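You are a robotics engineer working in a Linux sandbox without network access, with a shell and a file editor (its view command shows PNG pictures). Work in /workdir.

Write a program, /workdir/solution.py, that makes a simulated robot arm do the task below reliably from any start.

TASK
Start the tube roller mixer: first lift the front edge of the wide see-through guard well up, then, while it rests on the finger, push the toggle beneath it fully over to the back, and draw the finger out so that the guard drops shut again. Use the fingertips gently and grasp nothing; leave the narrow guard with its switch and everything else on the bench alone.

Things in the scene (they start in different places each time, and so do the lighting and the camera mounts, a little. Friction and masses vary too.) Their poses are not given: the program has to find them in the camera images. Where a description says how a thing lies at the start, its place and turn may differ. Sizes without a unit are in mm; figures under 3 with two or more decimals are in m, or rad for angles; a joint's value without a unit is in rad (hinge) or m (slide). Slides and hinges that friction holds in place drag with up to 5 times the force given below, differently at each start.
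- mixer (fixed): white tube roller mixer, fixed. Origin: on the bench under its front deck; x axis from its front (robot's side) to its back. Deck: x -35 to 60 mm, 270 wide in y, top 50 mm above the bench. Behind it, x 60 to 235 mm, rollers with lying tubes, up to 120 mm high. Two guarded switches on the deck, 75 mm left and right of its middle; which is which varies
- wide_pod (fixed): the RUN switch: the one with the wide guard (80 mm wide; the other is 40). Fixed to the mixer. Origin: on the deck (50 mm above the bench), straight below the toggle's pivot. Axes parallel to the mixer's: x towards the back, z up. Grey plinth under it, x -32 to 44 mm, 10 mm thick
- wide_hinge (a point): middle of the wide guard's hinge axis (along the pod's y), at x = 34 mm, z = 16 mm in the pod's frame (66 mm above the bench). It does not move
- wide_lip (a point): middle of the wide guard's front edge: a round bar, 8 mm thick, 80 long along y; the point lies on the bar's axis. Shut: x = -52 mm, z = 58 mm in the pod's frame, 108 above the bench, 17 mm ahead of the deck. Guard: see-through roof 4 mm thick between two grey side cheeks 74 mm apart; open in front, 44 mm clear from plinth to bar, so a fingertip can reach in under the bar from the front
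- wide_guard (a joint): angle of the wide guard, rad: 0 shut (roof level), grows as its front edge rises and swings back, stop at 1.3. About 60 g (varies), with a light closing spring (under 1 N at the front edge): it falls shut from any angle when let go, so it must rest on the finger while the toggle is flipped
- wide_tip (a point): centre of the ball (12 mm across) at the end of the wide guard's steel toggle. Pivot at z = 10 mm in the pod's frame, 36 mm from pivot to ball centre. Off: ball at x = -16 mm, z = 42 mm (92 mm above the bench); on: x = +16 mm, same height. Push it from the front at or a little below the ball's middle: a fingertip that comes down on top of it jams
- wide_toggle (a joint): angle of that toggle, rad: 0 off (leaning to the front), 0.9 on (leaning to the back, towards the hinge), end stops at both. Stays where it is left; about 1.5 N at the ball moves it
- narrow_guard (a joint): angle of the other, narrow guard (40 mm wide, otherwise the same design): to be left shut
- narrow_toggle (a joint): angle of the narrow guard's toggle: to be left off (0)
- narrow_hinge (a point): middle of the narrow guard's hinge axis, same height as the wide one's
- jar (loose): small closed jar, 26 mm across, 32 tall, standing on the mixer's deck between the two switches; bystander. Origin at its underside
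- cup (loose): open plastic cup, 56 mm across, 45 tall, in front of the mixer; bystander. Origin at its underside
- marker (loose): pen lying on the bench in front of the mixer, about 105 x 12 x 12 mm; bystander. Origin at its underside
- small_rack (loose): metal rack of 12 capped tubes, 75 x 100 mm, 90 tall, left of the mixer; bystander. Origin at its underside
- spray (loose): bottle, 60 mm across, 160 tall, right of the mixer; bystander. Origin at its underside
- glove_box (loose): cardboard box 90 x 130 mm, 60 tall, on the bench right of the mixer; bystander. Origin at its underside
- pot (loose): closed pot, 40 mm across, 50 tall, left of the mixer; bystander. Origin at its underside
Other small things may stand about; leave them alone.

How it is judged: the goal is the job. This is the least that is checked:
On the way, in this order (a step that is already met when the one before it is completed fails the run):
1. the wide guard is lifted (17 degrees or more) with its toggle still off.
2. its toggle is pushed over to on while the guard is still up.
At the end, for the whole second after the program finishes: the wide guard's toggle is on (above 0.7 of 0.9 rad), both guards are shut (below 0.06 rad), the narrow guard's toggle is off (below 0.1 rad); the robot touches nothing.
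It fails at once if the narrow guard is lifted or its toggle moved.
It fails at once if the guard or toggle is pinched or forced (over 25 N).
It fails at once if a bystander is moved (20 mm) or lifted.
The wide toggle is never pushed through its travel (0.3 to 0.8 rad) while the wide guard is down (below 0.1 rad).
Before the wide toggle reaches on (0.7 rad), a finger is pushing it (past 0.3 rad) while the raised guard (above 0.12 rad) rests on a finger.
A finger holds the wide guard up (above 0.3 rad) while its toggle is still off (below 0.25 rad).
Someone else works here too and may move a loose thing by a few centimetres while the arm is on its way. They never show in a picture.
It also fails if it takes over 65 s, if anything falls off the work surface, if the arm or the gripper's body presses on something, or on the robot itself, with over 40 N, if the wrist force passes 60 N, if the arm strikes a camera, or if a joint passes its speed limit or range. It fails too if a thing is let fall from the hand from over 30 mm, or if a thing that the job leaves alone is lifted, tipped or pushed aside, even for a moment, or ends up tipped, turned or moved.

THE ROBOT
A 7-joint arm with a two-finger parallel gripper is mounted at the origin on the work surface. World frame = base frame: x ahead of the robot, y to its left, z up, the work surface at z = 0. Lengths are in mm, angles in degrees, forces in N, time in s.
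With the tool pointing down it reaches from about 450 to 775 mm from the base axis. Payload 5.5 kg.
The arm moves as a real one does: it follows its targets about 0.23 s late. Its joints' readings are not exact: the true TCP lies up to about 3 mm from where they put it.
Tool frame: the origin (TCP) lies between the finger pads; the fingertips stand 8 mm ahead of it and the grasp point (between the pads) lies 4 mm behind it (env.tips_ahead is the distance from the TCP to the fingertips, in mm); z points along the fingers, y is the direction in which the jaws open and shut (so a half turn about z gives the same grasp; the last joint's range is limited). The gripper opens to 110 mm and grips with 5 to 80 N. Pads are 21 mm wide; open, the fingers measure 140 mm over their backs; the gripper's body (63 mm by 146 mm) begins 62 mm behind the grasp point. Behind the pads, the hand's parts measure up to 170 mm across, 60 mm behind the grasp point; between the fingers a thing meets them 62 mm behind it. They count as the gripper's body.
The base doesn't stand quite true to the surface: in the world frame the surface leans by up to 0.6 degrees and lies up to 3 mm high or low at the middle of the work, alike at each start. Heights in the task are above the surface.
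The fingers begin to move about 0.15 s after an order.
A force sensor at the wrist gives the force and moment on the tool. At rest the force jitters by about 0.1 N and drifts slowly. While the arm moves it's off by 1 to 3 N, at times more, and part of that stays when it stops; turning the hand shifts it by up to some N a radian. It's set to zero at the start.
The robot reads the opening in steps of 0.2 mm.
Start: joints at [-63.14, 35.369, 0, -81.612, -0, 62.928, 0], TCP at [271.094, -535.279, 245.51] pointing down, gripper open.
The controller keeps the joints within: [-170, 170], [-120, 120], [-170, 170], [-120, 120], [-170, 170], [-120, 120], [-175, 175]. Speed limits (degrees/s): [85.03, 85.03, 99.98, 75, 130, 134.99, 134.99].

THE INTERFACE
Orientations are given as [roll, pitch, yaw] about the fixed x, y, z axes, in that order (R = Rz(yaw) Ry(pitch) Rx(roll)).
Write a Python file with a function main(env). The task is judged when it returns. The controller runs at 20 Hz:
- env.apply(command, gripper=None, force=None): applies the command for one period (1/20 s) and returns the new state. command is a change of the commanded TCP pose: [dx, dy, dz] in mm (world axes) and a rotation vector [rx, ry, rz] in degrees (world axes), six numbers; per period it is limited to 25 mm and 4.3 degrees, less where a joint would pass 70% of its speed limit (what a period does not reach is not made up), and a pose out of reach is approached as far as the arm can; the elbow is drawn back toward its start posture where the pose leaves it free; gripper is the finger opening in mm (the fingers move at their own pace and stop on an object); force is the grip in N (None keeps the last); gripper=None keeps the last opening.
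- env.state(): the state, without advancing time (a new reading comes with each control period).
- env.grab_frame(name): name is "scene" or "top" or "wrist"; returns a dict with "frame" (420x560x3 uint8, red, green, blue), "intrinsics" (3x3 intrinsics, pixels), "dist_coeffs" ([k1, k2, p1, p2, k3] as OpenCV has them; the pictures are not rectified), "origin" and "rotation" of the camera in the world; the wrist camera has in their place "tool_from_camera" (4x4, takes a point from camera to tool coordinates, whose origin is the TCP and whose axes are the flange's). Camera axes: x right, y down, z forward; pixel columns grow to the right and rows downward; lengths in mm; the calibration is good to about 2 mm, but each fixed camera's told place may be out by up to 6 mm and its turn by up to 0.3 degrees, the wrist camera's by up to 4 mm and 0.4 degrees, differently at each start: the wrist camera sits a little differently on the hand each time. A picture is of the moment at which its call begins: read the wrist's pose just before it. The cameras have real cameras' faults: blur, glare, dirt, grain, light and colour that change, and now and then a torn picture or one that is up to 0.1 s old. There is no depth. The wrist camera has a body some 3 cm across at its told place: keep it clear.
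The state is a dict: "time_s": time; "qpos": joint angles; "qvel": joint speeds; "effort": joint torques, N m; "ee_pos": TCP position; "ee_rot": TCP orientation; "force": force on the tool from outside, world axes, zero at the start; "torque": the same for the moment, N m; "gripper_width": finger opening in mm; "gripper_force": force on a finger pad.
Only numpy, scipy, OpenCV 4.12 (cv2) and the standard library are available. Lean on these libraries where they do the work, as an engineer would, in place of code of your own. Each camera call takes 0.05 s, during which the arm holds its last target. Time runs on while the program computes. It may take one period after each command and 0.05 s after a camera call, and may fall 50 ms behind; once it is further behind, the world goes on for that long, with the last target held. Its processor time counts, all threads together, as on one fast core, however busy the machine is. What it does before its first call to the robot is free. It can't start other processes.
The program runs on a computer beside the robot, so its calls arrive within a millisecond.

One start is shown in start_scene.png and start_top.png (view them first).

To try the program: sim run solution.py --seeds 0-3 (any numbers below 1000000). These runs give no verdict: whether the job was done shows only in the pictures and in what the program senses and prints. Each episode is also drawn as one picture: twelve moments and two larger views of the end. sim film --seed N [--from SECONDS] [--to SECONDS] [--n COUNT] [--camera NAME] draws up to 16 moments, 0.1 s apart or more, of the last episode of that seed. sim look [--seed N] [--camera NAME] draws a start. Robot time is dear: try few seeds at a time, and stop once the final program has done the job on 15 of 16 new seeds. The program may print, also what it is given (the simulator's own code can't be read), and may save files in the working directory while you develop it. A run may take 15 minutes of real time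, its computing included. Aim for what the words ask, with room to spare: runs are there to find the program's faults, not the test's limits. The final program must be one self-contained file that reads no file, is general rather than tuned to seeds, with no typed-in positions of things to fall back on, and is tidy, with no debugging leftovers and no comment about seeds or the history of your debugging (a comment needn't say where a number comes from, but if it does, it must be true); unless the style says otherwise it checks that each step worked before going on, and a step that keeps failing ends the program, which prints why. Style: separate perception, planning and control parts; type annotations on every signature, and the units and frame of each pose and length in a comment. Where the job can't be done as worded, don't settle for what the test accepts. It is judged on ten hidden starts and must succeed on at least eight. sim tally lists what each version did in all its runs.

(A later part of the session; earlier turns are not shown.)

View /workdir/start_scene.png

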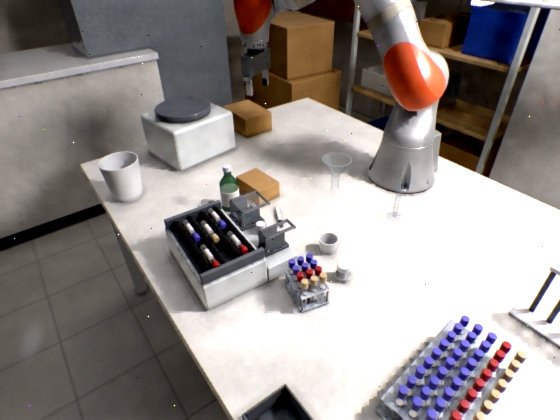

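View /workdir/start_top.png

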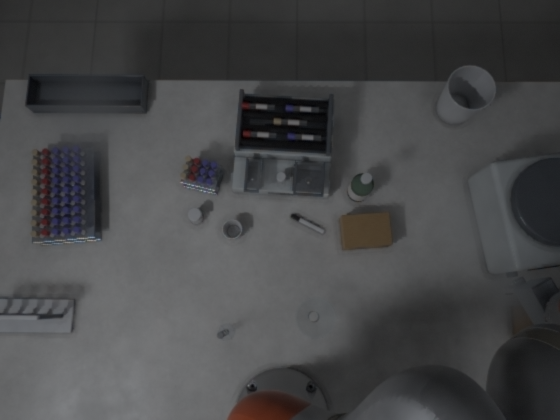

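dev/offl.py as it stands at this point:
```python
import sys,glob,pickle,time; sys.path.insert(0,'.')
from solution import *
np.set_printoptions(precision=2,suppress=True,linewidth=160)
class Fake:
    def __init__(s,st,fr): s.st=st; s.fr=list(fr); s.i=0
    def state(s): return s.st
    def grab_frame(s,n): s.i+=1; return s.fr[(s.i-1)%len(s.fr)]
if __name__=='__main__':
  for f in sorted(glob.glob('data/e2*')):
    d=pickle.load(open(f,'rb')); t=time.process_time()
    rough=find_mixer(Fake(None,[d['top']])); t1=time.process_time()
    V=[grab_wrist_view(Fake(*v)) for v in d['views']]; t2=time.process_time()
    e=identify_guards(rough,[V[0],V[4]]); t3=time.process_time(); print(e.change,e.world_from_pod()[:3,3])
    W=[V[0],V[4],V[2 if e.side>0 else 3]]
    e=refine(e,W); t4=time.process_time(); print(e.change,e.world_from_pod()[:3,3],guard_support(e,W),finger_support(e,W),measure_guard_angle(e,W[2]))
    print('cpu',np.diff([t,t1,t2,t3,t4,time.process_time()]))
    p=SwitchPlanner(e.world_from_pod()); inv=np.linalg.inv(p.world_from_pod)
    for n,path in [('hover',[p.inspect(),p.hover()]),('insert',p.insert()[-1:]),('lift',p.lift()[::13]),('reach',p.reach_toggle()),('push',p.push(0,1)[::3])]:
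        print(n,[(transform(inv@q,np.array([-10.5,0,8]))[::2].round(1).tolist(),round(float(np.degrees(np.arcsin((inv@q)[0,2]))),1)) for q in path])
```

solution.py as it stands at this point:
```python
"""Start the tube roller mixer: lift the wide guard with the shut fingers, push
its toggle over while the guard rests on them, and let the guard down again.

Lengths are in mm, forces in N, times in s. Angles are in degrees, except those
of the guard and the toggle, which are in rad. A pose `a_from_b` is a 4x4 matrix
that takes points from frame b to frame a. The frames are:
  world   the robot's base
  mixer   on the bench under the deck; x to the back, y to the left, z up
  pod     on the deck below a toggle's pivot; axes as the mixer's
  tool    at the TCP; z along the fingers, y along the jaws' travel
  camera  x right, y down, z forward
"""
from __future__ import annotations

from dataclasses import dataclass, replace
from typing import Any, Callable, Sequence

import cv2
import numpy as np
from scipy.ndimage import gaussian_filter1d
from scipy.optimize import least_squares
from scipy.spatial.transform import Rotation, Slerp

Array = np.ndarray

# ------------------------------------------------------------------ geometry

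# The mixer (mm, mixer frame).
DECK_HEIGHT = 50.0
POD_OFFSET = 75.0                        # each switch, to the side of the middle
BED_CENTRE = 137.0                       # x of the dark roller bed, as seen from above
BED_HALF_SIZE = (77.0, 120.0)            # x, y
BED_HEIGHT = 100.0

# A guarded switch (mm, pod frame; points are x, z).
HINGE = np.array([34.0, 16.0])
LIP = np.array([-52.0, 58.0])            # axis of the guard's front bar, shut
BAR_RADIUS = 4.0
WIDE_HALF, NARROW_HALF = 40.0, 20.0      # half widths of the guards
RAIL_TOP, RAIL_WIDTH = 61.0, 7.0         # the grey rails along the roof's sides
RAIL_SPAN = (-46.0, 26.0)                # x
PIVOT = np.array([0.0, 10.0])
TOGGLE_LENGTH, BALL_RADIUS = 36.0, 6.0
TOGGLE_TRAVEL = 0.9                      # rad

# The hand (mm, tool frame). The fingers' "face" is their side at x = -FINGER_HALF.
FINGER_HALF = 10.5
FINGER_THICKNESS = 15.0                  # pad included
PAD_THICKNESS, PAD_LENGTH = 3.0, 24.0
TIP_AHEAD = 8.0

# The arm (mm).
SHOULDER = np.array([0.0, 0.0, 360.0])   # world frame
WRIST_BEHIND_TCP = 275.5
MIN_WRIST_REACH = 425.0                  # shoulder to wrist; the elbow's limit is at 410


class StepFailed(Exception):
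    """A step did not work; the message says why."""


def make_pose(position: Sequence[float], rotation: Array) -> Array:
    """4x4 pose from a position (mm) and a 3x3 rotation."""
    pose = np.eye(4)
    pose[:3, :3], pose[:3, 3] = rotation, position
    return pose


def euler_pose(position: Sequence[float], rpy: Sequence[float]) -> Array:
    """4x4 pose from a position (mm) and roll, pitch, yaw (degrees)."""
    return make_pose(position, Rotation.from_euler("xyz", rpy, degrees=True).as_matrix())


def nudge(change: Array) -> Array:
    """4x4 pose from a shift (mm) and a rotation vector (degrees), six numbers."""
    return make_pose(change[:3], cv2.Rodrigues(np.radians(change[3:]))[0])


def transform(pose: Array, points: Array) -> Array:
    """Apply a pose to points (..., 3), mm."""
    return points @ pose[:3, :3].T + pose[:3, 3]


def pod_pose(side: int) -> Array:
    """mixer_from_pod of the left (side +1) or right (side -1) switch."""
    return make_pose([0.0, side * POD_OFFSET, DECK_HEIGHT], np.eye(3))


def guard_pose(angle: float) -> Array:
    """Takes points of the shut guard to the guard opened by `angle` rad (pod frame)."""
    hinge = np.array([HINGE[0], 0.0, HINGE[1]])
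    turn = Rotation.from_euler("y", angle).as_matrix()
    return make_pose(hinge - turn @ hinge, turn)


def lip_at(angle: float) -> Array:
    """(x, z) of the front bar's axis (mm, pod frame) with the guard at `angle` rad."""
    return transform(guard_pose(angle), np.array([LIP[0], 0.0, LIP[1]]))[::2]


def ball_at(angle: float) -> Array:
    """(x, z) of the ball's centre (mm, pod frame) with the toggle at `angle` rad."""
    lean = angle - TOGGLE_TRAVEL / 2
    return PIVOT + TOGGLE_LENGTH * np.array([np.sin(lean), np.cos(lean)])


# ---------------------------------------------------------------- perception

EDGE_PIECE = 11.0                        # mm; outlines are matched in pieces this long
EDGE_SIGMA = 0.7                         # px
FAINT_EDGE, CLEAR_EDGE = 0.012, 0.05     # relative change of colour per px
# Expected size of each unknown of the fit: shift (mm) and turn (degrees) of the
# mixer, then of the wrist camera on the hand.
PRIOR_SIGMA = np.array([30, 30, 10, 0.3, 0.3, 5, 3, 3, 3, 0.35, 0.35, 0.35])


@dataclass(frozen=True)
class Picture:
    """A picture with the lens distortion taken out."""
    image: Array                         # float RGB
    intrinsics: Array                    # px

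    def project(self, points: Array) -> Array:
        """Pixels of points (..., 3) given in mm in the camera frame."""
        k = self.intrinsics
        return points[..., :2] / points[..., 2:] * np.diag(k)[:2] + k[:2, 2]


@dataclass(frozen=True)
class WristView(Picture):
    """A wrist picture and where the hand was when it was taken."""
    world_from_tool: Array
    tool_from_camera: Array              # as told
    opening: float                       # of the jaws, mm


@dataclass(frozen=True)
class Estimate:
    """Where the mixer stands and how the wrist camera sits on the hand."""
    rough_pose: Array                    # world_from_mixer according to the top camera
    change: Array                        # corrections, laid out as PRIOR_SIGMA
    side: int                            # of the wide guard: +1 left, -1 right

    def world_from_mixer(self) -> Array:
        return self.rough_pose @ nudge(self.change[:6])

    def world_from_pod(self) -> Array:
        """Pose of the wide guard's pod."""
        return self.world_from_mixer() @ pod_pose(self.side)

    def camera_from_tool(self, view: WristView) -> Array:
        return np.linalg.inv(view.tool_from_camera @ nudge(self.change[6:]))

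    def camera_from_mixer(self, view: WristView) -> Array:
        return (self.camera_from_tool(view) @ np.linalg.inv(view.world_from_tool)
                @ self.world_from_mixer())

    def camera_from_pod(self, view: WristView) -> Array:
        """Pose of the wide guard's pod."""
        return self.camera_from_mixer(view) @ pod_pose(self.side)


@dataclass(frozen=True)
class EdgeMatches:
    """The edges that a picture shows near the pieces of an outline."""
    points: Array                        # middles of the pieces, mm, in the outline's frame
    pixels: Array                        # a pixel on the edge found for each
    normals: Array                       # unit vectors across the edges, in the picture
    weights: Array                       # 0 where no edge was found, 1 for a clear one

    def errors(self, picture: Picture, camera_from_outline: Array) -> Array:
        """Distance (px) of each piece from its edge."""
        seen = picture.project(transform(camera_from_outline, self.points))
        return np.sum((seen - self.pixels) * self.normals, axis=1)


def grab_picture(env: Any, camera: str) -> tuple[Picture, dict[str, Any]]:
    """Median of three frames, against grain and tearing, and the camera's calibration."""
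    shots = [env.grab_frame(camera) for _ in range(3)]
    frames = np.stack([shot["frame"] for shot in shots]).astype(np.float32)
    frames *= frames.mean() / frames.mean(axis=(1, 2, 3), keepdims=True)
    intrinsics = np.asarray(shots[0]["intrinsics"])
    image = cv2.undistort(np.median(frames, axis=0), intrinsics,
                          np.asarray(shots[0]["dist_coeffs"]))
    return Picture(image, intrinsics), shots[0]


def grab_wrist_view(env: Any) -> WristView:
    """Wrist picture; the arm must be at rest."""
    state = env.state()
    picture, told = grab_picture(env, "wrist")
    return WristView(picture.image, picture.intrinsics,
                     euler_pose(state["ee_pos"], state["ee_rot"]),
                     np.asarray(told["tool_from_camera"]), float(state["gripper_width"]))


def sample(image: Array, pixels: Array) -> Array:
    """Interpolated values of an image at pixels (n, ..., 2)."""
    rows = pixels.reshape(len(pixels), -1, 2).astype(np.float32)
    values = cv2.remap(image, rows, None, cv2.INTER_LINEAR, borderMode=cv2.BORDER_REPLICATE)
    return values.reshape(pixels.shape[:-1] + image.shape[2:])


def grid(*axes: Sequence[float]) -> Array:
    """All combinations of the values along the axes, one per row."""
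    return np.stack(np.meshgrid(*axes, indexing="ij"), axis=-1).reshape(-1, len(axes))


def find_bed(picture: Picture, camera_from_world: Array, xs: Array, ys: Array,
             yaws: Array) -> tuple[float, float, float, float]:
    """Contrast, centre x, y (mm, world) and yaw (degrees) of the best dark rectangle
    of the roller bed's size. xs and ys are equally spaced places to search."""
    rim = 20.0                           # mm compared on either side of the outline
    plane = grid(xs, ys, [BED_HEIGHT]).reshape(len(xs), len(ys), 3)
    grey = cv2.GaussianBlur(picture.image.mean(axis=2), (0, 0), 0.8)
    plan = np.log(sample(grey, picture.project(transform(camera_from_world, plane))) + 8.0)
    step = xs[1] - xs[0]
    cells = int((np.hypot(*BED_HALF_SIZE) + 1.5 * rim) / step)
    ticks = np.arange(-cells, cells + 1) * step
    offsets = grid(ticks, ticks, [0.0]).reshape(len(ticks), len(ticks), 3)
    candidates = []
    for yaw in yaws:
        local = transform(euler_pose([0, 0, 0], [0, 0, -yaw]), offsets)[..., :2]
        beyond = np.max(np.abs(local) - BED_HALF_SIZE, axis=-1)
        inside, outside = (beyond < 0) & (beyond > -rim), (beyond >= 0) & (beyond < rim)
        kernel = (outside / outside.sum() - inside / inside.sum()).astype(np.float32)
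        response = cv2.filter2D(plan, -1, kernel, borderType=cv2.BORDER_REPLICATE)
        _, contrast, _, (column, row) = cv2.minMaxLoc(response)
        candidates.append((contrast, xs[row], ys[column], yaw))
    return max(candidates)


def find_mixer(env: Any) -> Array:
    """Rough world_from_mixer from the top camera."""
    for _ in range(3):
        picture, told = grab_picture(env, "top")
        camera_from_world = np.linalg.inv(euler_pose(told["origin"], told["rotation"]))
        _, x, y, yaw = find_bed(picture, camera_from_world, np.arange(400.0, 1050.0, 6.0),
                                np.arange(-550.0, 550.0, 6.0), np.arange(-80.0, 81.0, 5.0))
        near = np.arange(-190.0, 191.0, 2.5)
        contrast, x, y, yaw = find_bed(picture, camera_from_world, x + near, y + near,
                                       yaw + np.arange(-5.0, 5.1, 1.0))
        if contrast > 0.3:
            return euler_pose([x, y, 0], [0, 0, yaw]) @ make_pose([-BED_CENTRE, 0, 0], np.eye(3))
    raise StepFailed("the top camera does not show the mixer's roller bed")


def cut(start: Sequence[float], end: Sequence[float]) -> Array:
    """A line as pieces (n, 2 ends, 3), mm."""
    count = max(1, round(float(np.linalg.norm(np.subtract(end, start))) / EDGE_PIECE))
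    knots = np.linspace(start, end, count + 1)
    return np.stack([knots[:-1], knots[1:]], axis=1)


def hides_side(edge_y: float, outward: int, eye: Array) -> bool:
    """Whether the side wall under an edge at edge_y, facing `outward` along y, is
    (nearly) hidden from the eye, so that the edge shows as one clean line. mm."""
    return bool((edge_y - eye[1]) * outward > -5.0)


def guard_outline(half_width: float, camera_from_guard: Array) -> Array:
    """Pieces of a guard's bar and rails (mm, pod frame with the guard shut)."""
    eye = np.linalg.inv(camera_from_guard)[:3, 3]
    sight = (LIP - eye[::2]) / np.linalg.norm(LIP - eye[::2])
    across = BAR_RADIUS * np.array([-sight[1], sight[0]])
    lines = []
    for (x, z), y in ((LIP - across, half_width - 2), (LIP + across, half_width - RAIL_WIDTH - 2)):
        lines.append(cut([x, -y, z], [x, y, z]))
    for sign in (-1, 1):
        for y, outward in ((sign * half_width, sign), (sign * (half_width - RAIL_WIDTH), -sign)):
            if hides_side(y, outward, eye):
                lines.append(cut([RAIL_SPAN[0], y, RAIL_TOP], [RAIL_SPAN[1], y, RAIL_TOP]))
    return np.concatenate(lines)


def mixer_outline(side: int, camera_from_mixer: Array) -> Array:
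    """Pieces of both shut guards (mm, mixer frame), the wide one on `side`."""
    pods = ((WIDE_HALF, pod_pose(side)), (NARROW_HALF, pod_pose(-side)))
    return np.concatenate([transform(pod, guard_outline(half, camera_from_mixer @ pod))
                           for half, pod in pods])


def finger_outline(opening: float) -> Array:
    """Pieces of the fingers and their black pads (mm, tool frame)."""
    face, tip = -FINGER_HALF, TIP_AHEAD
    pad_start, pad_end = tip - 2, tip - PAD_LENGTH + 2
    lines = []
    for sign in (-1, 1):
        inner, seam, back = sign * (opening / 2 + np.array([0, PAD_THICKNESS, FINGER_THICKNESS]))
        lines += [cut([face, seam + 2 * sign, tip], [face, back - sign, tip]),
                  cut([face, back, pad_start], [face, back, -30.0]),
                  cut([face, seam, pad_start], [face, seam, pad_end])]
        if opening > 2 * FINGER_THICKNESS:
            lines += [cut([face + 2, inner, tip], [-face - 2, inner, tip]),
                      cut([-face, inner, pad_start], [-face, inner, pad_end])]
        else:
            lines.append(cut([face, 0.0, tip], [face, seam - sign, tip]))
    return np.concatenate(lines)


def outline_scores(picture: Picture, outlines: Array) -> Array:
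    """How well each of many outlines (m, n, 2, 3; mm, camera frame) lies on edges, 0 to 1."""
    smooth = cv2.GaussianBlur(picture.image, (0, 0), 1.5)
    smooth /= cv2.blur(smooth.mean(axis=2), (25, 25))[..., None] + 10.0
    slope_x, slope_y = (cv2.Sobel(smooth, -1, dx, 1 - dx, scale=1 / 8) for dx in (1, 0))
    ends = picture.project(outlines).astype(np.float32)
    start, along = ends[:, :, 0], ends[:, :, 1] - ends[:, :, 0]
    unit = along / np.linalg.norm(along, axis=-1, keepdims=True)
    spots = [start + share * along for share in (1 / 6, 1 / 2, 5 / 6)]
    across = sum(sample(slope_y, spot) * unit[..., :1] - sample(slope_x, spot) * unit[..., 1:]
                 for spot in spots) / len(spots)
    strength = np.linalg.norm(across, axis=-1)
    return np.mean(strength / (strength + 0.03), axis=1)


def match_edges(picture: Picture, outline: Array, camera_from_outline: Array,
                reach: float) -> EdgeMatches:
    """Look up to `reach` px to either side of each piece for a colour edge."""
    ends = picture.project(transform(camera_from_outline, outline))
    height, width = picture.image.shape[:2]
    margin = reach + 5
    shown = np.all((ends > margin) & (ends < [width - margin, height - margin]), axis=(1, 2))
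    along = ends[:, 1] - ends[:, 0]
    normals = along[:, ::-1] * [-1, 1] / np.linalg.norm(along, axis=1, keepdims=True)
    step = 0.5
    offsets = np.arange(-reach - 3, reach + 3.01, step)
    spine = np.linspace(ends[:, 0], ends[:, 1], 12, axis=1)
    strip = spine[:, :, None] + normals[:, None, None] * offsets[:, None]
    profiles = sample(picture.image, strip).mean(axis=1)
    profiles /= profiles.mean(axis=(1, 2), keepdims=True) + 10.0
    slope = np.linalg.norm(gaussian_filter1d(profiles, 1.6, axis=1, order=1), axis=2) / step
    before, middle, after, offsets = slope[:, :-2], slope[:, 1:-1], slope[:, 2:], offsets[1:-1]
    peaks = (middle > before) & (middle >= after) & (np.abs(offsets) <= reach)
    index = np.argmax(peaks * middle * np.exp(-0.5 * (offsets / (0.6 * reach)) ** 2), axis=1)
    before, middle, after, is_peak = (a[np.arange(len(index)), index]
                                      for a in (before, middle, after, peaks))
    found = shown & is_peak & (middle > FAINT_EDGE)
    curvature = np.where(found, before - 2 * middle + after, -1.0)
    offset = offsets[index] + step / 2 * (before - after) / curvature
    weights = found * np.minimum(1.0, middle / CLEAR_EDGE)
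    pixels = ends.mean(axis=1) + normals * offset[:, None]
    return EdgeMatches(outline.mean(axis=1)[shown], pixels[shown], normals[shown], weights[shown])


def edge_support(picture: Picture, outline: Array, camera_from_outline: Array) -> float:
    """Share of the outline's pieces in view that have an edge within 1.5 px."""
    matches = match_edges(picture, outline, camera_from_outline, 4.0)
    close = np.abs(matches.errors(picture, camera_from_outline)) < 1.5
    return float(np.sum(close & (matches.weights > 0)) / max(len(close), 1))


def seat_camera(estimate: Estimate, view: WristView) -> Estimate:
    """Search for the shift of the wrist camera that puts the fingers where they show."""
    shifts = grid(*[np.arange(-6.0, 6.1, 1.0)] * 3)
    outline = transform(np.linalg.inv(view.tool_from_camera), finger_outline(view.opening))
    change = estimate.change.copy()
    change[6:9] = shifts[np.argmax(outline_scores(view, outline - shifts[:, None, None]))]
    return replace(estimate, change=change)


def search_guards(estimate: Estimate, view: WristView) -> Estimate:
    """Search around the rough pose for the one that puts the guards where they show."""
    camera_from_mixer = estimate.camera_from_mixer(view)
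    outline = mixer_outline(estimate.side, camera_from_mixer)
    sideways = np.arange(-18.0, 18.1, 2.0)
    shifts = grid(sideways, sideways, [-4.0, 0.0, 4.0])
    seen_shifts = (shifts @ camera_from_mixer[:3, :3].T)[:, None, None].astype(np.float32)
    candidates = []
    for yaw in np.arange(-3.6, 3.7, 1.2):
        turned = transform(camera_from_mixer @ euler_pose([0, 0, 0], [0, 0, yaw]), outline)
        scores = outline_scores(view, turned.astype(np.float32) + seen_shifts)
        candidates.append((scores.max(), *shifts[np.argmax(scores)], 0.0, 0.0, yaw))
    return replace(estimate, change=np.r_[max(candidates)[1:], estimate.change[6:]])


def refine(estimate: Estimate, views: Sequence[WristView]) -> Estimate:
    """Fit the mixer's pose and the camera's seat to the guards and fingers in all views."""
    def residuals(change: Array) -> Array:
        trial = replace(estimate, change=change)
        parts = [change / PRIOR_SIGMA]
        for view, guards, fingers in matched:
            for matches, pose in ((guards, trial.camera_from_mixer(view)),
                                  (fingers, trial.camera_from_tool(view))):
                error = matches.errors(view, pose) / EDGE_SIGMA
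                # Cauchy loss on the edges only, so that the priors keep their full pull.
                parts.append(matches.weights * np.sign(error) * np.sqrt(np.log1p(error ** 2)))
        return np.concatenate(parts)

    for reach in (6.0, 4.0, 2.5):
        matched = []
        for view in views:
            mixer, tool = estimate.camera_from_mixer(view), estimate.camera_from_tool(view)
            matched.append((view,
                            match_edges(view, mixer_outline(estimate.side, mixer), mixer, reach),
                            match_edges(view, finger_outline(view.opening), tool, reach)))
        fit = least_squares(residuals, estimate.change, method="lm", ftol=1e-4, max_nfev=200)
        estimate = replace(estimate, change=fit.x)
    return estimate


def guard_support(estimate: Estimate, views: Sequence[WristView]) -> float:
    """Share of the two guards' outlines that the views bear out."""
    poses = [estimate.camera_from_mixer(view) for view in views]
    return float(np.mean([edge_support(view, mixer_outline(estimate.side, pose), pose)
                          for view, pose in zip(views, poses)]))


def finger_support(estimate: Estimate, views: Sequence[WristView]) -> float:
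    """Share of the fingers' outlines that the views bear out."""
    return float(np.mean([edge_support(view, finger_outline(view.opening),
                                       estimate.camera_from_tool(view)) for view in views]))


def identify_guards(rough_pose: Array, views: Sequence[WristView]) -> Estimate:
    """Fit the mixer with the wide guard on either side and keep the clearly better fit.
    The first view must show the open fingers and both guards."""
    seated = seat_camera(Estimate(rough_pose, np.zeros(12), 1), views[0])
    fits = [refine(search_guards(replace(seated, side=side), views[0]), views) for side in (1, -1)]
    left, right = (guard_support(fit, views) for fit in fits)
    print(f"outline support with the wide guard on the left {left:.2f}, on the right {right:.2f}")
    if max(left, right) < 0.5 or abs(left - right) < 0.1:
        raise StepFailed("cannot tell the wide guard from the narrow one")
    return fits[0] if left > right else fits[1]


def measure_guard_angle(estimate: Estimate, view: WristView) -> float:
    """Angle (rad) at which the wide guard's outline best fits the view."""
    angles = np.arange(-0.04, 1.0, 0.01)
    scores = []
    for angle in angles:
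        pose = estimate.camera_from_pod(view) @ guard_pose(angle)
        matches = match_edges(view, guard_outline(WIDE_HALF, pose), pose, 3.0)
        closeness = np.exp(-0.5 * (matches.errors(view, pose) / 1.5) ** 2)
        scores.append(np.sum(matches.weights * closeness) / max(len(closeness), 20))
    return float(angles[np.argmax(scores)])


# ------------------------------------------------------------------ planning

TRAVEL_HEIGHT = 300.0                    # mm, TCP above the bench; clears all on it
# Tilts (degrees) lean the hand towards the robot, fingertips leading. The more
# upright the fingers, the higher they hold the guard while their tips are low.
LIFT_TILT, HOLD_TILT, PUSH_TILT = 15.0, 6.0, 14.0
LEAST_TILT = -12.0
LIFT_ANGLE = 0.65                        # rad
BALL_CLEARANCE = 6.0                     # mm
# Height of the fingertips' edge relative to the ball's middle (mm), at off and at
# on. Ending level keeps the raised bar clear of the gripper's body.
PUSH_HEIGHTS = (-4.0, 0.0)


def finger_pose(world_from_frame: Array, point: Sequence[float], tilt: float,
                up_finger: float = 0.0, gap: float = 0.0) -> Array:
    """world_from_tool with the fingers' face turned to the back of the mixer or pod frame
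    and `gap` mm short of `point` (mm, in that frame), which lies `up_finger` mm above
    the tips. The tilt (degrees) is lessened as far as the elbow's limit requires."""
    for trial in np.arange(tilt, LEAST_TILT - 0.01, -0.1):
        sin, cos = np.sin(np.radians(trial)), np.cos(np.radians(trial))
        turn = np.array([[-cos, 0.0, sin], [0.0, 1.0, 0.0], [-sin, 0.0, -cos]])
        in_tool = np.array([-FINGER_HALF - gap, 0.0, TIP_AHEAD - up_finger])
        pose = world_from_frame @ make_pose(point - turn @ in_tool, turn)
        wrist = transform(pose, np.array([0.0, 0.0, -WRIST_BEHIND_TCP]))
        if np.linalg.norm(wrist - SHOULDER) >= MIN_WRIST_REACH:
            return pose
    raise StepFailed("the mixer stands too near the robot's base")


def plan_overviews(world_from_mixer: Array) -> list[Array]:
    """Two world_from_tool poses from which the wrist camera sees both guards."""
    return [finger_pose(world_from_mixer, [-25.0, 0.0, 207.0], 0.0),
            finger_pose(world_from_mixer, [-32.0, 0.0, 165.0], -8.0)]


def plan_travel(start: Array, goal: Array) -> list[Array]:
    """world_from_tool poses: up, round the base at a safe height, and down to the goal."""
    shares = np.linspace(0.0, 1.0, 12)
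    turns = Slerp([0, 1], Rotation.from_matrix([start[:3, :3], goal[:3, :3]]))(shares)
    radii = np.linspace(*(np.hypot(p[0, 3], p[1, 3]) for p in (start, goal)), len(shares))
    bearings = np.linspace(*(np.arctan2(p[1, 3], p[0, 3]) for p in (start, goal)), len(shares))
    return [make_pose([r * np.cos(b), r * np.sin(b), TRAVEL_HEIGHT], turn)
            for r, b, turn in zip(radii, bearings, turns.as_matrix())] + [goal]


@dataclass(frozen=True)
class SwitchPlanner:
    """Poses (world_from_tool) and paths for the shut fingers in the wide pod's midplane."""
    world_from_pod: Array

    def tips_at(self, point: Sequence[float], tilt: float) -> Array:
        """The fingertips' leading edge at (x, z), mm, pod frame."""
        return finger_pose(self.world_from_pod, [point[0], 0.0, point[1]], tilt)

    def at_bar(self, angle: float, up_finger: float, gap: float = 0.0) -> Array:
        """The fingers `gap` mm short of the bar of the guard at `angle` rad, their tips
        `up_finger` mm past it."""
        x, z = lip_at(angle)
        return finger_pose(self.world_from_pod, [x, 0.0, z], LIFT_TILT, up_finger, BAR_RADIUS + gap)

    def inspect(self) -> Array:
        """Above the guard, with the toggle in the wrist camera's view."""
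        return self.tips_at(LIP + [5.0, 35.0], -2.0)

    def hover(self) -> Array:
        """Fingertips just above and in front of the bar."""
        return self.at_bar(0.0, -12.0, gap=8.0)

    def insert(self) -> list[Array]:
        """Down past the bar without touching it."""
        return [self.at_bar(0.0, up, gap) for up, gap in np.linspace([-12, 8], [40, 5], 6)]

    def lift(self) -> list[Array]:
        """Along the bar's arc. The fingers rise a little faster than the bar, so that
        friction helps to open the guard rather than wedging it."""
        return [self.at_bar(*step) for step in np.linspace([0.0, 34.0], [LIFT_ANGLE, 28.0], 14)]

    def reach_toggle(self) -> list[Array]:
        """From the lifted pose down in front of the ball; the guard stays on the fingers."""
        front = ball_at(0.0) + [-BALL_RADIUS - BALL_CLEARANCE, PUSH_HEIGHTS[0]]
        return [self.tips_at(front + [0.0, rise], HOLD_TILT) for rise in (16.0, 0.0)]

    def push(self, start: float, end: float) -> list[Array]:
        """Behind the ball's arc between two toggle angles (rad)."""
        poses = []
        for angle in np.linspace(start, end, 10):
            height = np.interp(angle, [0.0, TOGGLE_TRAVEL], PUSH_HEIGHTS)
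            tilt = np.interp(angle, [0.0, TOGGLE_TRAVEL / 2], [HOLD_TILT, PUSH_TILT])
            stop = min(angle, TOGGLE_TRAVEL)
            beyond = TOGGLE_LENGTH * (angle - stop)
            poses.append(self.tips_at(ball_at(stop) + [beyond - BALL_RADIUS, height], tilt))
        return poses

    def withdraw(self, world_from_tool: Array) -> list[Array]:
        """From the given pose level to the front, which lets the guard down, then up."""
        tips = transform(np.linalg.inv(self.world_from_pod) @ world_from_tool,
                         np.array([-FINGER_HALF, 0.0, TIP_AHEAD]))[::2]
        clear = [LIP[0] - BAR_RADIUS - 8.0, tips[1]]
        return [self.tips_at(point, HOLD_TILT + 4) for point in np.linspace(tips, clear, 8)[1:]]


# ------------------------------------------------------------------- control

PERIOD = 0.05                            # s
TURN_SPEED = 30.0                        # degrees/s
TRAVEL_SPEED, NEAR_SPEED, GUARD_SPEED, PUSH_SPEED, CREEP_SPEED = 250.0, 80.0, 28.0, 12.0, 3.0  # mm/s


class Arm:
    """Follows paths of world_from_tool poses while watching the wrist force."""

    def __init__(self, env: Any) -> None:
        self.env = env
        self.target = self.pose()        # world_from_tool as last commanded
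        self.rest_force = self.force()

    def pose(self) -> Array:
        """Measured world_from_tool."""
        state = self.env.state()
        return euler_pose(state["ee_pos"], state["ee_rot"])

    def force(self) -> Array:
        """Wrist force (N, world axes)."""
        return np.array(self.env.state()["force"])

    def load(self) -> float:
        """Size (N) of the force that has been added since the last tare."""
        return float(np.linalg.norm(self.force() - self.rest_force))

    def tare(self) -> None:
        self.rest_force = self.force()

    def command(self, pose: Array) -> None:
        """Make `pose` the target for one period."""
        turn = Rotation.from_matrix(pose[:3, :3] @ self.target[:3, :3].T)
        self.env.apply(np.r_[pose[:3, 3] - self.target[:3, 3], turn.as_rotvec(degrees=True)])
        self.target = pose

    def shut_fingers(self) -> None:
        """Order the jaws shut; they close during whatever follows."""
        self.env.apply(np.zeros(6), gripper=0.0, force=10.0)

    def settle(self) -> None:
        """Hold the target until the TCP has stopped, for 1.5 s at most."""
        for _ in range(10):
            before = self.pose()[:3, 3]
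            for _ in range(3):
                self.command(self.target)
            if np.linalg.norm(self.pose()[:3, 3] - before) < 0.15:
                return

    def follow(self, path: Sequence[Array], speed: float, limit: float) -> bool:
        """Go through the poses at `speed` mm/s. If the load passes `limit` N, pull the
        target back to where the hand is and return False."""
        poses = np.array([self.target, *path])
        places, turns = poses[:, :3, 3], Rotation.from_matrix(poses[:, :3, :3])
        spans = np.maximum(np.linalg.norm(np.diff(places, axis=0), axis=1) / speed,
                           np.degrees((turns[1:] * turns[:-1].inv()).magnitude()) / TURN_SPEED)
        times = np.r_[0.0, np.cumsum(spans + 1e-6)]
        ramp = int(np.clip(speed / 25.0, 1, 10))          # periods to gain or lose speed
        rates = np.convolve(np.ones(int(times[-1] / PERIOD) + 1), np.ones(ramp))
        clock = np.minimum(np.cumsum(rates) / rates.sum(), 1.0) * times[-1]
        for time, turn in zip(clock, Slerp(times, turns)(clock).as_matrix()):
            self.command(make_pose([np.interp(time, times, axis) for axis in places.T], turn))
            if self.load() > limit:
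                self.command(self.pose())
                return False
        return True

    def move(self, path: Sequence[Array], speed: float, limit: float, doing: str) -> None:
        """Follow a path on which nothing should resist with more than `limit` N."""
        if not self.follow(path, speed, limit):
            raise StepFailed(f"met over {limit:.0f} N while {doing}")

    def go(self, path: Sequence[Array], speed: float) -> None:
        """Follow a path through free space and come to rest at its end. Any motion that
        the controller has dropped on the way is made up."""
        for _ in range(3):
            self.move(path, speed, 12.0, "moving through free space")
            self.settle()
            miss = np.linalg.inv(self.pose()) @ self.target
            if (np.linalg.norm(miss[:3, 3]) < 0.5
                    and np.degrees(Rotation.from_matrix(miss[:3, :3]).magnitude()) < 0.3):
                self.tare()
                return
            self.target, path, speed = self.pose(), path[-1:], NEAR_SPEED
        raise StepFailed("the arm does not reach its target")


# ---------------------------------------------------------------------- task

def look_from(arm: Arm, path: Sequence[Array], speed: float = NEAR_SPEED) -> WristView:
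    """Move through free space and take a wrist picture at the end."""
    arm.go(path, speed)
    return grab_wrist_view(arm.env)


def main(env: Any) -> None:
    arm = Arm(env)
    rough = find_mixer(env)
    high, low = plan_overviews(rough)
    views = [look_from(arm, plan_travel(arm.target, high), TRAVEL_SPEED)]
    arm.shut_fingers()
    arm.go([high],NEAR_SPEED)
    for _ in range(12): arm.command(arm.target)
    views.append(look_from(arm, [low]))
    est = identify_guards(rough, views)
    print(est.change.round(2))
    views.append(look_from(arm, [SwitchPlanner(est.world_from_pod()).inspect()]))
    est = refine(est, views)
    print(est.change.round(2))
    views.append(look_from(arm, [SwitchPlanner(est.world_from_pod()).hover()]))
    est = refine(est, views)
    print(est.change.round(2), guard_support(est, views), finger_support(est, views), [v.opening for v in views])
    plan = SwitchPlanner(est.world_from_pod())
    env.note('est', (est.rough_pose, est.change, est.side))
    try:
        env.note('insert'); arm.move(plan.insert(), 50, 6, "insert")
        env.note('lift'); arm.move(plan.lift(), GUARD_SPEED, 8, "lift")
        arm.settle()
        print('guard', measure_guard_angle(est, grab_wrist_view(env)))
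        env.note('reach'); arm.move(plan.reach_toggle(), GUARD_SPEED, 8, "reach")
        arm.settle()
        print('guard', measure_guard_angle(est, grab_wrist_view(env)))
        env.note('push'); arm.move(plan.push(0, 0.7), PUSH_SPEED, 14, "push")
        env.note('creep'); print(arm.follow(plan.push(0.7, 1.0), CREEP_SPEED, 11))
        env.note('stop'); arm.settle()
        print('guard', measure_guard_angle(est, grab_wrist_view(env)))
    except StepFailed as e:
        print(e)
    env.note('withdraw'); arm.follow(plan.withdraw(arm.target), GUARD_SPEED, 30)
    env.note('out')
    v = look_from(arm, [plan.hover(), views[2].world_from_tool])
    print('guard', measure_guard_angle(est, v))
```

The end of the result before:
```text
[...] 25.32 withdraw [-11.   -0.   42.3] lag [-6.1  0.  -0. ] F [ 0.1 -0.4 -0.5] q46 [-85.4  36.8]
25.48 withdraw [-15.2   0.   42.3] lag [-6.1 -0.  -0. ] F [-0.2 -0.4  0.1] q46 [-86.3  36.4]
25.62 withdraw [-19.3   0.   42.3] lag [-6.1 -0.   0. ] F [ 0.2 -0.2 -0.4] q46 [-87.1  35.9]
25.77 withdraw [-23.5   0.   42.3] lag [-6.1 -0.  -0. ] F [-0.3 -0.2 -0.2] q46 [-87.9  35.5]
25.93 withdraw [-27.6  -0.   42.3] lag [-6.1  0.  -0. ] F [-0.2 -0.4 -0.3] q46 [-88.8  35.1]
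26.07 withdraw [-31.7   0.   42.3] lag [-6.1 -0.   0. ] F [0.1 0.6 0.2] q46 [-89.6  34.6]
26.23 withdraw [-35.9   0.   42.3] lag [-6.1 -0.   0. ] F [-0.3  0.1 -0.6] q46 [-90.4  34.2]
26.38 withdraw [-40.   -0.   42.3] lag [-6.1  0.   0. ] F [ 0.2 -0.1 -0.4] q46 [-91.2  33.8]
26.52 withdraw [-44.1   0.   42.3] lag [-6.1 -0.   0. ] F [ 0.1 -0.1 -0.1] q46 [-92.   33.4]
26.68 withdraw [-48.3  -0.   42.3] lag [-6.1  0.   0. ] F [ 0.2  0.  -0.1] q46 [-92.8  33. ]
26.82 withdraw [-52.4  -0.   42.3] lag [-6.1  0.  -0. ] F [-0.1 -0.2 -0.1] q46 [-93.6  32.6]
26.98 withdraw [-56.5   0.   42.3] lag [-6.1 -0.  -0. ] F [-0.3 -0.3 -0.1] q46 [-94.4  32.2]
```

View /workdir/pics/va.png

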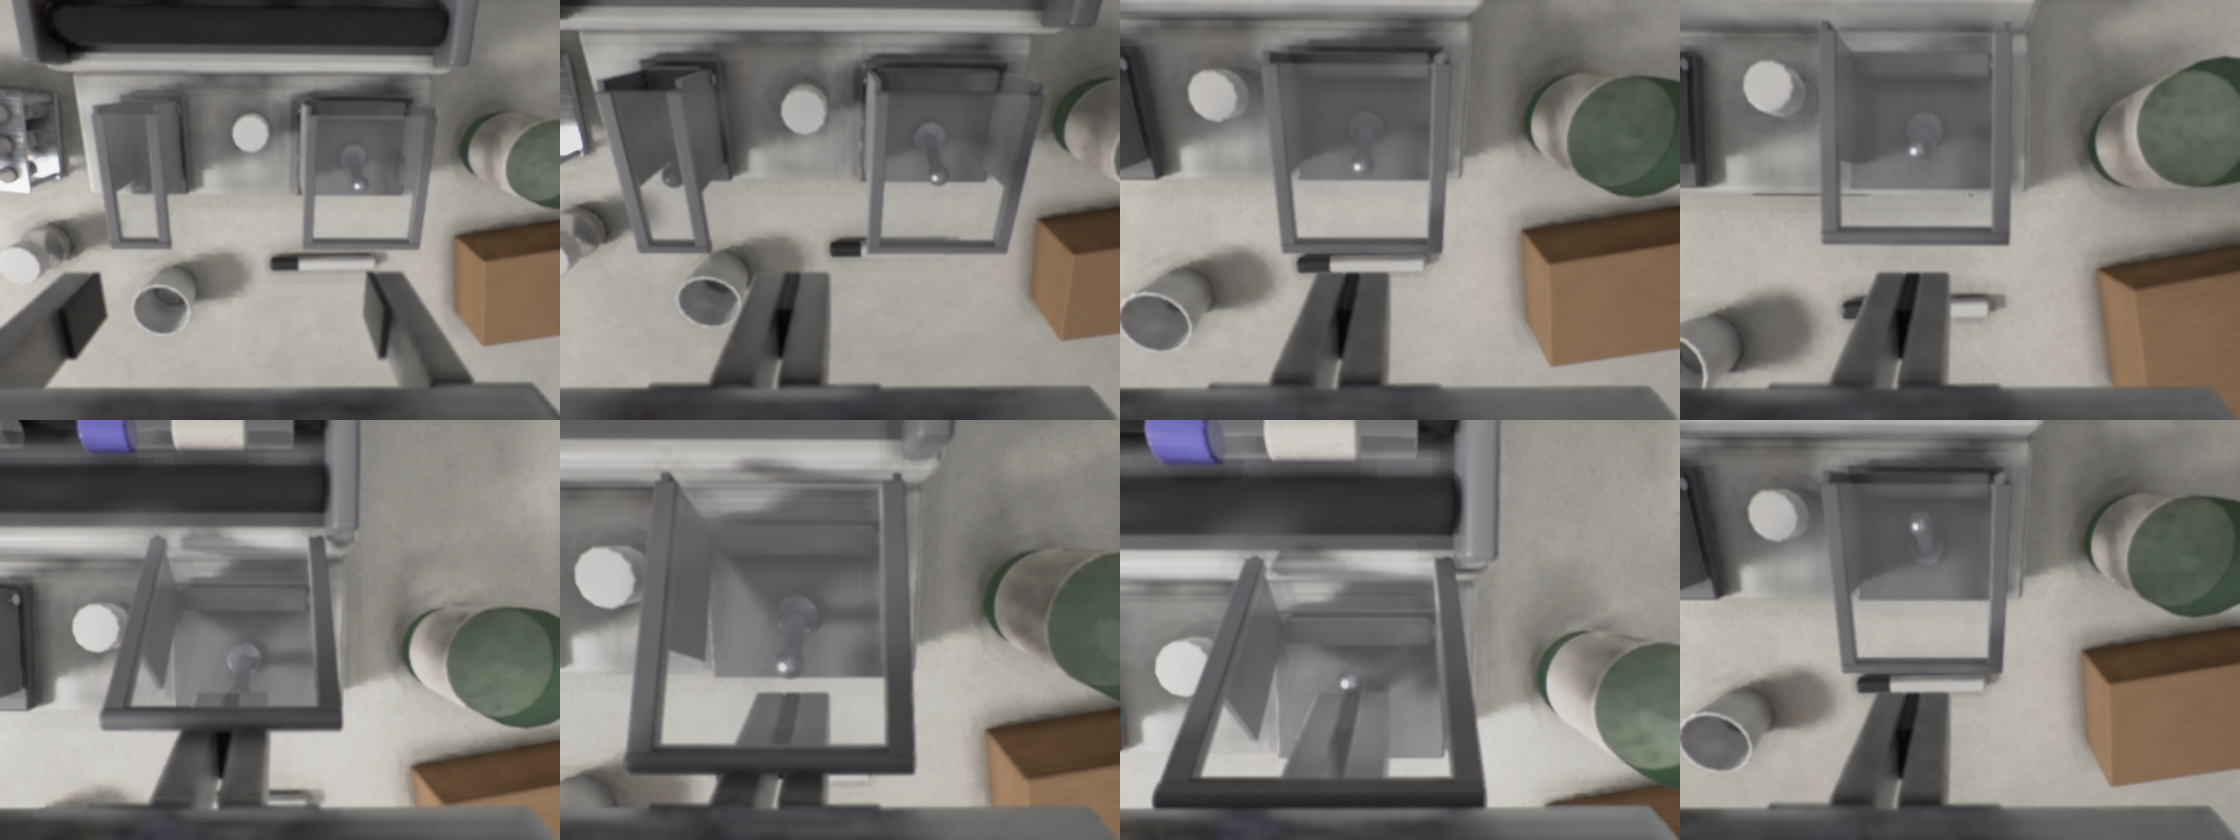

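```bash
cd /workdir; python3 - <<'E'
s=open('solution.py').read()
def rep(a,b):
    global s
    assert s.count(a)==1,a
    s=s.replace(a,b)
rep("TOGGLE_LENGTH, BALL_RADIUS = 36.0, 6.0","TOGGLE_LENGTH, BALL_RADIUS = 36.0, 6.0")
rep('''def finger_outline(''','''def ball_outline(angle: float, camera_from_pod: Array) -> Array:
    """Pieces of the rim of the toggle's ball at `angle` rad (mm, camera frame)."""
    x, z = ball_at(angle)
    centre = transform(camera_from_pod, np.array([x, 0.0, z]))
    around = np.linspace(0.0, 2 * np.pi, 13)
    rim = centre + BALL_RADIUS * np.c_[np.cos(around), np.sin(around), np.zeros_like(around)]
    return np.stack([rim[:-1], rim[1:]], axis=1)


def finger_outline(''')
a=s.index("def search_guards"); b=s.index("def refine")
s=s[:a]+'''def search_guards(estimate: Estimate, views: Sequence[WristView]) -> Estimate:
    """Search around the rough pose for the one that puts the guards where they show."""
    sideways = np.arange(-18.0, 18.1, 2.0)
    shifts = grid(sideways, sideways, [-4.0, 0.0, 4.0])
    candidates = []
    for yaw in np.arange(-3.6, 3.7, 1.2):
        scores = np.zeros(len(shifts))
        for view in views:
            pose = estimate.camera_from_mixer(view)
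            turned = transform(pose @ euler_pose([0, 0, 0], [0, 0, yaw]),
                               mixer_outline(estimate.side, pose))
            scores += outline_scores(view, turned + (shifts @ pose[:3, :3].T)[:, None, None])
        candidates.append((scores.max(), *shifts[np.argmax(scores)], 0.0, 0.0, yaw))
    return replace(estimate, change=np.r_[max(candidates)[1:], estimate.change[6:]])


'''+s[b:]
a=s.index("def identify_guards"); b=s.index("def measure_guard_angle")
s=s[:a]+'''def identify_guards(rough_pose: Array, views: Sequence[WristView]) -> Estimate | None:
    """Fit the mixer with the wide guard on either side; the clearly better fit, if any.
    The views must show both guards, and the first one the open fingers."""
    seated = seat_camera(Estimate(rough_pose, np.zeros(12), 1), views[0])
    fits = [refine(search_guards(replace(seated, side=side), views), views) for side in (1, -1)]
    left, right = (guard_support(fit, views) for fit in fits)
    print(f"outline support with the wide guard on the left {left:.2f}, on the right {right:.2f}")
    if max(left, right) < MIN_SUPPORT or abs(left - right) < 0.1:
        return None
    return fits[0] if left > right else fits[1]


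'''+s[b:]
rep("# Expected size of each","MIN_SUPPORT = 0.5                        # share of an outline that must lie on edges\n# Expected size of each")
rep('''# ------------------------------------------------------------------ planning
''','''def measure_toggle_angle(estimate: Estimate, before: WristView, after: WristView) -> float:
    """Toggle angle (rad) in `after`, given a view from the same pose with the toggle off.
    The ball is as grey as its plinth, so it is sought in the difference of the two."""
    def levelled(view: WristView) -> Array:
        return view.image / (cv2.blur(view.image, (61, 61)) + 10.0)

    difference = Picture(100.0 * (1.0 + levelled(after) - levelled(before)), after.intrinsics)
    angles = np.arange(0.3, 1.1, 0.01)
    pod = estimate.camera_from_pod(after)
    scores = outline_scores(difference, np.array([ball_outline(angle, pod) for angle in angles]))
    env_dbg.append((scores.max(), np.median(scores)))
    return float(angles[np.argmax(scores)]) if scores.max() > 1.5 * np.median(scores) else 0.0
env_dbg=[]

# ------------------------------------------------------------------ planning
''')
rep('''# Height of the fingertips' edge relative to the ball's middle (mm), at off and at
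# on. Ending level keeps the raised bar clear of the gripper's body.
PUSH_HEIGHTS = (-4.0, 0.0)''','''# Height of the fingertips' edge relative to the ball's middle (mm) at off, halfway
# and on. The fingers gain on the ball, so that friction helps it over the top of its
# arc; ending level keeps the raised bar clear of the gripper's body.
PUSH_HEIGHTS = (-7.0, -2.0, 0.0)''')
rep("np.interp(angle, [0.0, TOGGLE_TRAVEL], PUSH_HEIGHTS)","np.interp(angle, np.linspace(0.0, TOGGLE_TRAVEL, 3), PUSH_HEIGHTS)")
rep("for rise in (16.0, 0.0)","for rise in (19.0, 0.0)")
a=s.index("def plan_overviews"); b=s.index("def plan_travel")
s=s[:a]+'''def plan_overviews(world_from_mixer: Array) -> list[Array]:
    """world_from_tool poses from which the wrist camera sees both guards."""
    stations = (([-25.0, 15.0, 207.0], 0.0), ([-32.0, 15.0, 170.0], -8.0),   # tips (mm), tilt
                ([-45.0, 50.0, 215.0], 0.0), ([-15.0, -20.0, 215.0], 5.0))
    return [finger_pose(world_from_mixer, tips, tilt) for tips, tilt in stations]


'''+s[b:]
rep('''    def inspect(self)''','''    def tips_of(self, world_from_tool: Array) -> Array:
        """(x, z) of the fingertips' leading edge, mm, pod frame."""
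        pod_from_tool = np.linalg.inv(self.world_from_pod) @ world_from_tool
        return transform(pod_from_tool, np.array([-FINGER_HALF, 0.0, TIP_AHEAD]))[::2]

    def inspect(self)''')
a=s.index("    def withdraw"); 
s=s[:a]+'''    def withdraw(self, world_from_tool: Array) -> list[Array]:
        """From the given pose level to the front, which lets the guard down."""
        tips = self.tips_of(world_from_tool)
        clear = [LIP[0] - BAR_RADIUS - 8.0, tips[1]]
        return [self.tips_at(point, PUSH_TILT) for point in np.linspace(tips, clear, 8)[1:]]


# ------------------------------------------------------------------- control

PERIOD = 0.05                            # s
TURN_SPEED = 30.0                        # degrees/s
TRAVEL_SPEED, NEAR_SPEED = 250.0, 80.0   # mm/s, in free space
GUARD_SPEED, PUSH_SPEED, CREEP_SPEED = 28.0, 12.0, 3.0    # mm/s, at the switch
FREE_LIMIT, GUARD_LIMIT, TOGGLE_LIMIT = 12.0, 8.0, 17.0   # N; more means something is wrong


class Arm:
    """Follows paths of world_from_tool poses while watching the wrist force."""

    def __init__(self, env: Any) -> None:
        self.env = env
        self.target = self.pose()        # world_from_tool as last commanded
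        self.rest_force = self.force()   # N, world axes, read when last at rest and free

    def pose(self) -> Array:
        """Measured world_from_tool."""
        state = self.env.state()
        return euler_pose(state["ee_pos"], state["ee_rot"])

    def force(self) -> Array:
        """Wrist force (N, world axes)."""
        return np.array(self.env.state()["force"])

    def command(self, pose: Array) -> None:
        """Make `pose` (world_from_tool) the target for one period."""
        turn = Rotation.from_matrix(pose[:3, :3] @ self.target[:3, :3].T)
        self.env.apply(np.r_[pose[:3, 3] - self.target[:3, 3], turn.as_rotvec(degrees=True)])
        self.target = pose

    def shut_fingers(self) -> None:
        """Close the empty jaws."""
        for _ in range(80):
            if self.env.apply(np.zeros(6), gripper=0.0, force=10.0)["gripper_width"] < 1.5:
                return
        raise StepFailed("the fingers do not shut")

    def settle(self) -> None:
        """Hold the target until the TCP has stopped, for 1.5 s at most."""
        for _ in range(10):
            before = self.pose()[:3, 3]
            for _ in range(3):
                self.command(self.target)
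            if np.linalg.norm(self.pose()[:3, 3] - before) < 0.15:
                return

    def follow(self, path: Sequence[Array], speed: float, limit: float, doing: str,
               until: Callable[[], bool] = lambda: False) -> bool:
        """Go through the poses at `speed` mm/s; True if `until` ended the move early.
        A load of over `limit` N stops the arm and fails the step."""
        poses = np.array([self.target, *path])
        places, turns = poses[:, :3, 3], Rotation.from_matrix(poses[:, :3, :3])
        spans = np.maximum(np.linalg.norm(np.diff(places, axis=0), axis=1) / speed,
                           np.degrees((turns[1:] * turns[:-1].inv()).magnitude()) / TURN_SPEED)
        times = np.r_[0.0, np.cumsum(spans + 1e-6)]
        ramp = int(np.clip(speed / 25.0, 1, 10))          # periods to gain or lose speed
        rates = np.convolve(np.ones(int(times[-1] / PERIOD) + 1), np.ones(ramp))
        clock = np.minimum(np.cumsum(rates) / rates.sum(), 1.0) * times[-1]
        for time, turn in zip(clock, Slerp(times, turns)(clock).as_matrix()):
            self.command(make_pose([np.interp(time, times, axis) for axis in places.T], turn))
            overloaded = np.linalg.norm(self.force() - self.rest_force) > limit
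            if overloaded or until():
                self.command(self.pose())                 # the target runs ahead of the hand
                if overloaded:
                    raise StepFailed(f"met over {limit:.0f} N while {doing}")
                return True
        return False

    def go(self, path: Sequence[Array], speed: float) -> None:
        """Follow a path through free space and come to rest at its end. Any motion that
        the controller has dropped on the way is made up."""
        for _ in range(3):
            self.follow(path, speed, FREE_LIMIT, "moving through free space")
            self.settle()
            miss = np.linalg.inv(self.pose()) @ self.target
            if (np.linalg.norm(miss[:3, 3]) < 0.5
                    and np.degrees(Rotation.from_matrix(miss[:3, :3]).magnitude()) < 0.3):
                self.rest_force = self.force()
                return
            self.target, path, speed = self.pose(), path[-1:], NEAR_SPEED
        raise StepFailed("the arm does not reach its target")


# ---------------------------------------------------------------------- task

CREEP_FROM, CREEP_TO = 0.7, 1.03         # rad of toggle angle; the end stop lies between
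END_STOP_FORCE = 3.0                     # N on top of the toggle's drag
LAST_RETRY = 38.0                        # s; a later attempt might not end in time


def look_from(arm: Arm, path: Sequence[Array], speed: float = NEAR_SPEED) -> WristView:
    """Move through free space and take a wrist picture at the end."""
    arm.go(path, speed)
    return grab_wrist_view(arm.env)


def survey(arm: Arm) -> tuple[Estimate, list[WristView]]:
    """Find the mixer and look at it from above until the wide guard is told apart."""
    rough_pose = find_mixer(arm.env)
    first, *others = plan_overviews(rough_pose)
    views = [look_from(arm, plan_travel(arm.target, first), TRAVEL_SPEED)]
    arm.shut_fingers()
    for pose in others:
        views.append(look_from(arm, [pose]))
        estimate = identify_guards(rough_pose, views)
        if estimate is not None:
            return estimate, views
    raise StepFailed("cannot tell the wide guard from the narrow one")


def line_up(arm: Arm, estimate: Estimate, views: list[WristView]) -> Estimate:
    """Hover at the bar and refit with bar and fingertips side by side in one picture,
    which is added to `views`."""
    views.append(look_from(arm, [SwitchPlanner(estimate.world_from_pod()).hover()]))
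    estimate = refine(estimate, views)
    guards, fingers = guard_support(estimate, views), finger_support(estimate, views)
    print(f"outline support at the bar: guards {guards:.2f}, fingers {fingers:.2f}")
    if min(guards, fingers) < MIN_SUPPORT:
        raise StepFailed("the pictures do not bear out the fitted pose")
    return estimate


def check_guard_up(arm: Arm, estimate: Estimate, least: float) -> None:
    """Fail unless the wrist camera shows the guard open by `least` rad or more."""
    arm.settle()
    angle = measure_guard_angle(estimate, grab_wrist_view(arm.env))
    print(f"guard on the fingers at {angle:.2f} rad")
    if angle < least:
        raise StepFailed("the guard is not up")


def push_toggle(arm: Arm, plan: SwitchPlanner) -> None:
    """Push the toggle over, the last of the way slowly, until its end stop is felt."""
    arm.follow(plan.push(0.0, CREEP_FROM), PUSH_SPEED, TOGGLE_LIMIT, "pushing the toggle")
    on_x = ball_at(TOGGLE_TRAVEL)[0] - BALL_RADIUS
    drag = []

    def at_end_stop() -> bool:
        resistance = -float(arm.force() @ plan.world_from_pod[:3, 0])
        if plan.tips_of(arm.pose())[0] < on_x - 2.5 or not drag:
            drag.append(resistance)
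        return resistance > np.median(drag[-8:]) + END_STOP_FORCE

    if not arm.follow(plan.push(CREEP_FROM, CREEP_TO), CREEP_SPEED, TOGGLE_LIMIT,
                      "pushing the toggle home", at_end_stop):
        raise StepFailed("the toggle's end stop was not felt")
    print(f"end stop felt {plan.tips_of(arm.pose())[0] - on_x:+.1f} mm from where expected")


def work_switch(arm: Arm, estimate: Estimate) -> None:
    """From the hover pose: lift the guard and push the toggle. Whether that works or
    not, draw the fingers out again."""
    plan = SwitchPlanner(estimate.world_from_pod())
    try:
        arm.follow(plan.insert(), GUARD_SPEED, GUARD_LIMIT, "reaching past the bar")
        arm.follow(plan.lift(), GUARD_SPEED, GUARD_LIMIT, "lifting the guard")
        check_guard_up(arm, estimate, LIFT_ANGLE - 0.15)
        arm.follow(plan.reach_toggle(), GUARD_SPEED, GUARD_LIMIT, "reaching for the toggle")
        check_guard_up(arm, estimate, 0.3)
        push_toggle(arm, plan)
    finally:
        arm.follow(plan.withdraw(arm.target), GUARD_SPEED, TOGGLE_LIMIT + 6, "drawing out")
        arm.go([plan.hover()], NEAR_SPEED)


def check_result(arm: Arm, estimate: Estimate, before: WristView) -> None:
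    """Look again from where `before` was taken: the guard must be shut, the toggle on."""
    after = look_from(arm, [before.world_from_tool])
    guard = measure_guard_angle(estimate, after)
    toggle = measure_toggle_angle(estimate, before, after)
    print(f"guard at {guard:.2f} rad, toggle at {toggle:.2f} rad")
    if guard > 0.05:
        raise StepFailed("the guard has not dropped shut")
    if toggle < 0.75:
        raise StepFailed("the toggle is not seen to be on")


def start_mixer(arm: Arm) -> None:
    """The whole job; the work at the switch is tried again while time allows."""
    estimate, views = survey(arm)
    before = look_from(arm, [SwitchPlanner(estimate.world_from_pod()).inspect()])
    views.append(before)
    estimate = refine(estimate, views)
    while True:
        try:
            estimate = line_up(arm, estimate, views)
            work_switch(arm, estimate)
            check_result(arm, estimate, before)
            return
        except StepFailed as failure:
            if arm.env.state()["time_s"] > LAST_RETRY:
                raise
            print(f"trying again: {failure}")


def main(env: Any) -> None:
    try:
        start_mixer(Arm(env))
        print("done: the mixer is switched on and its guard is shut")
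    except StepFailed as failure:
        print(f"stopped: {failure}")
'''
open('solution.py','w').write(s)
E
cat > dev/tog.py <<'E'
import sys; sys.path.insert(0,'dev')
from offl import *
import solution
for f in sorted(glob.glob('data/run_*')):
    d=pickle.load(open(f,'rb')); e=Estimate(*[n for n in d['notes'] if n[1]=='est'][-1][2])
    W=[x for x in d['frames'] if x[0]=='wrist']
    V=[grab_wrist_view(Fake(W[i][1],[w[2] for w in W[i:i+3]])) for i in range(0,len(W),3)]
    one=lambda i:grab_wrist_view(Fake(W[i][1],[W[i][2]]))
    print(f,measure_toggle_angle(e,V[2],V[-1]),measure_toggle_angle(e,one(6),one(8)),measure_toggle_angle(e,one(-1),one(-3)),np.array(solution.env_dbg[-3:]).ravel())
E
python3 dev/tog.py
cat >> dev/rec.py <<'E'
_ws=work_switch
def work_switch(arm,e):
    arm.env.note('est',(e.rough_pose,e.change,e.side)); print(e.change, e.world_from_pod()[:3,3]); _ws(arm,e)
_fo=Arm.follow
def _follow(s,path,speed,limit,doing,*a):
    s.env.note('out' if 'free' in doing else doing[:12]); return _fo(s,path,speed,limit,doing,*a)
Arm.follow=_follow
E
```

```text
data/run_320218.pkl 0.0 0.6500000000000004 0.0 [0.47 0.35 0.06 0.04 0.06 0.04]
```

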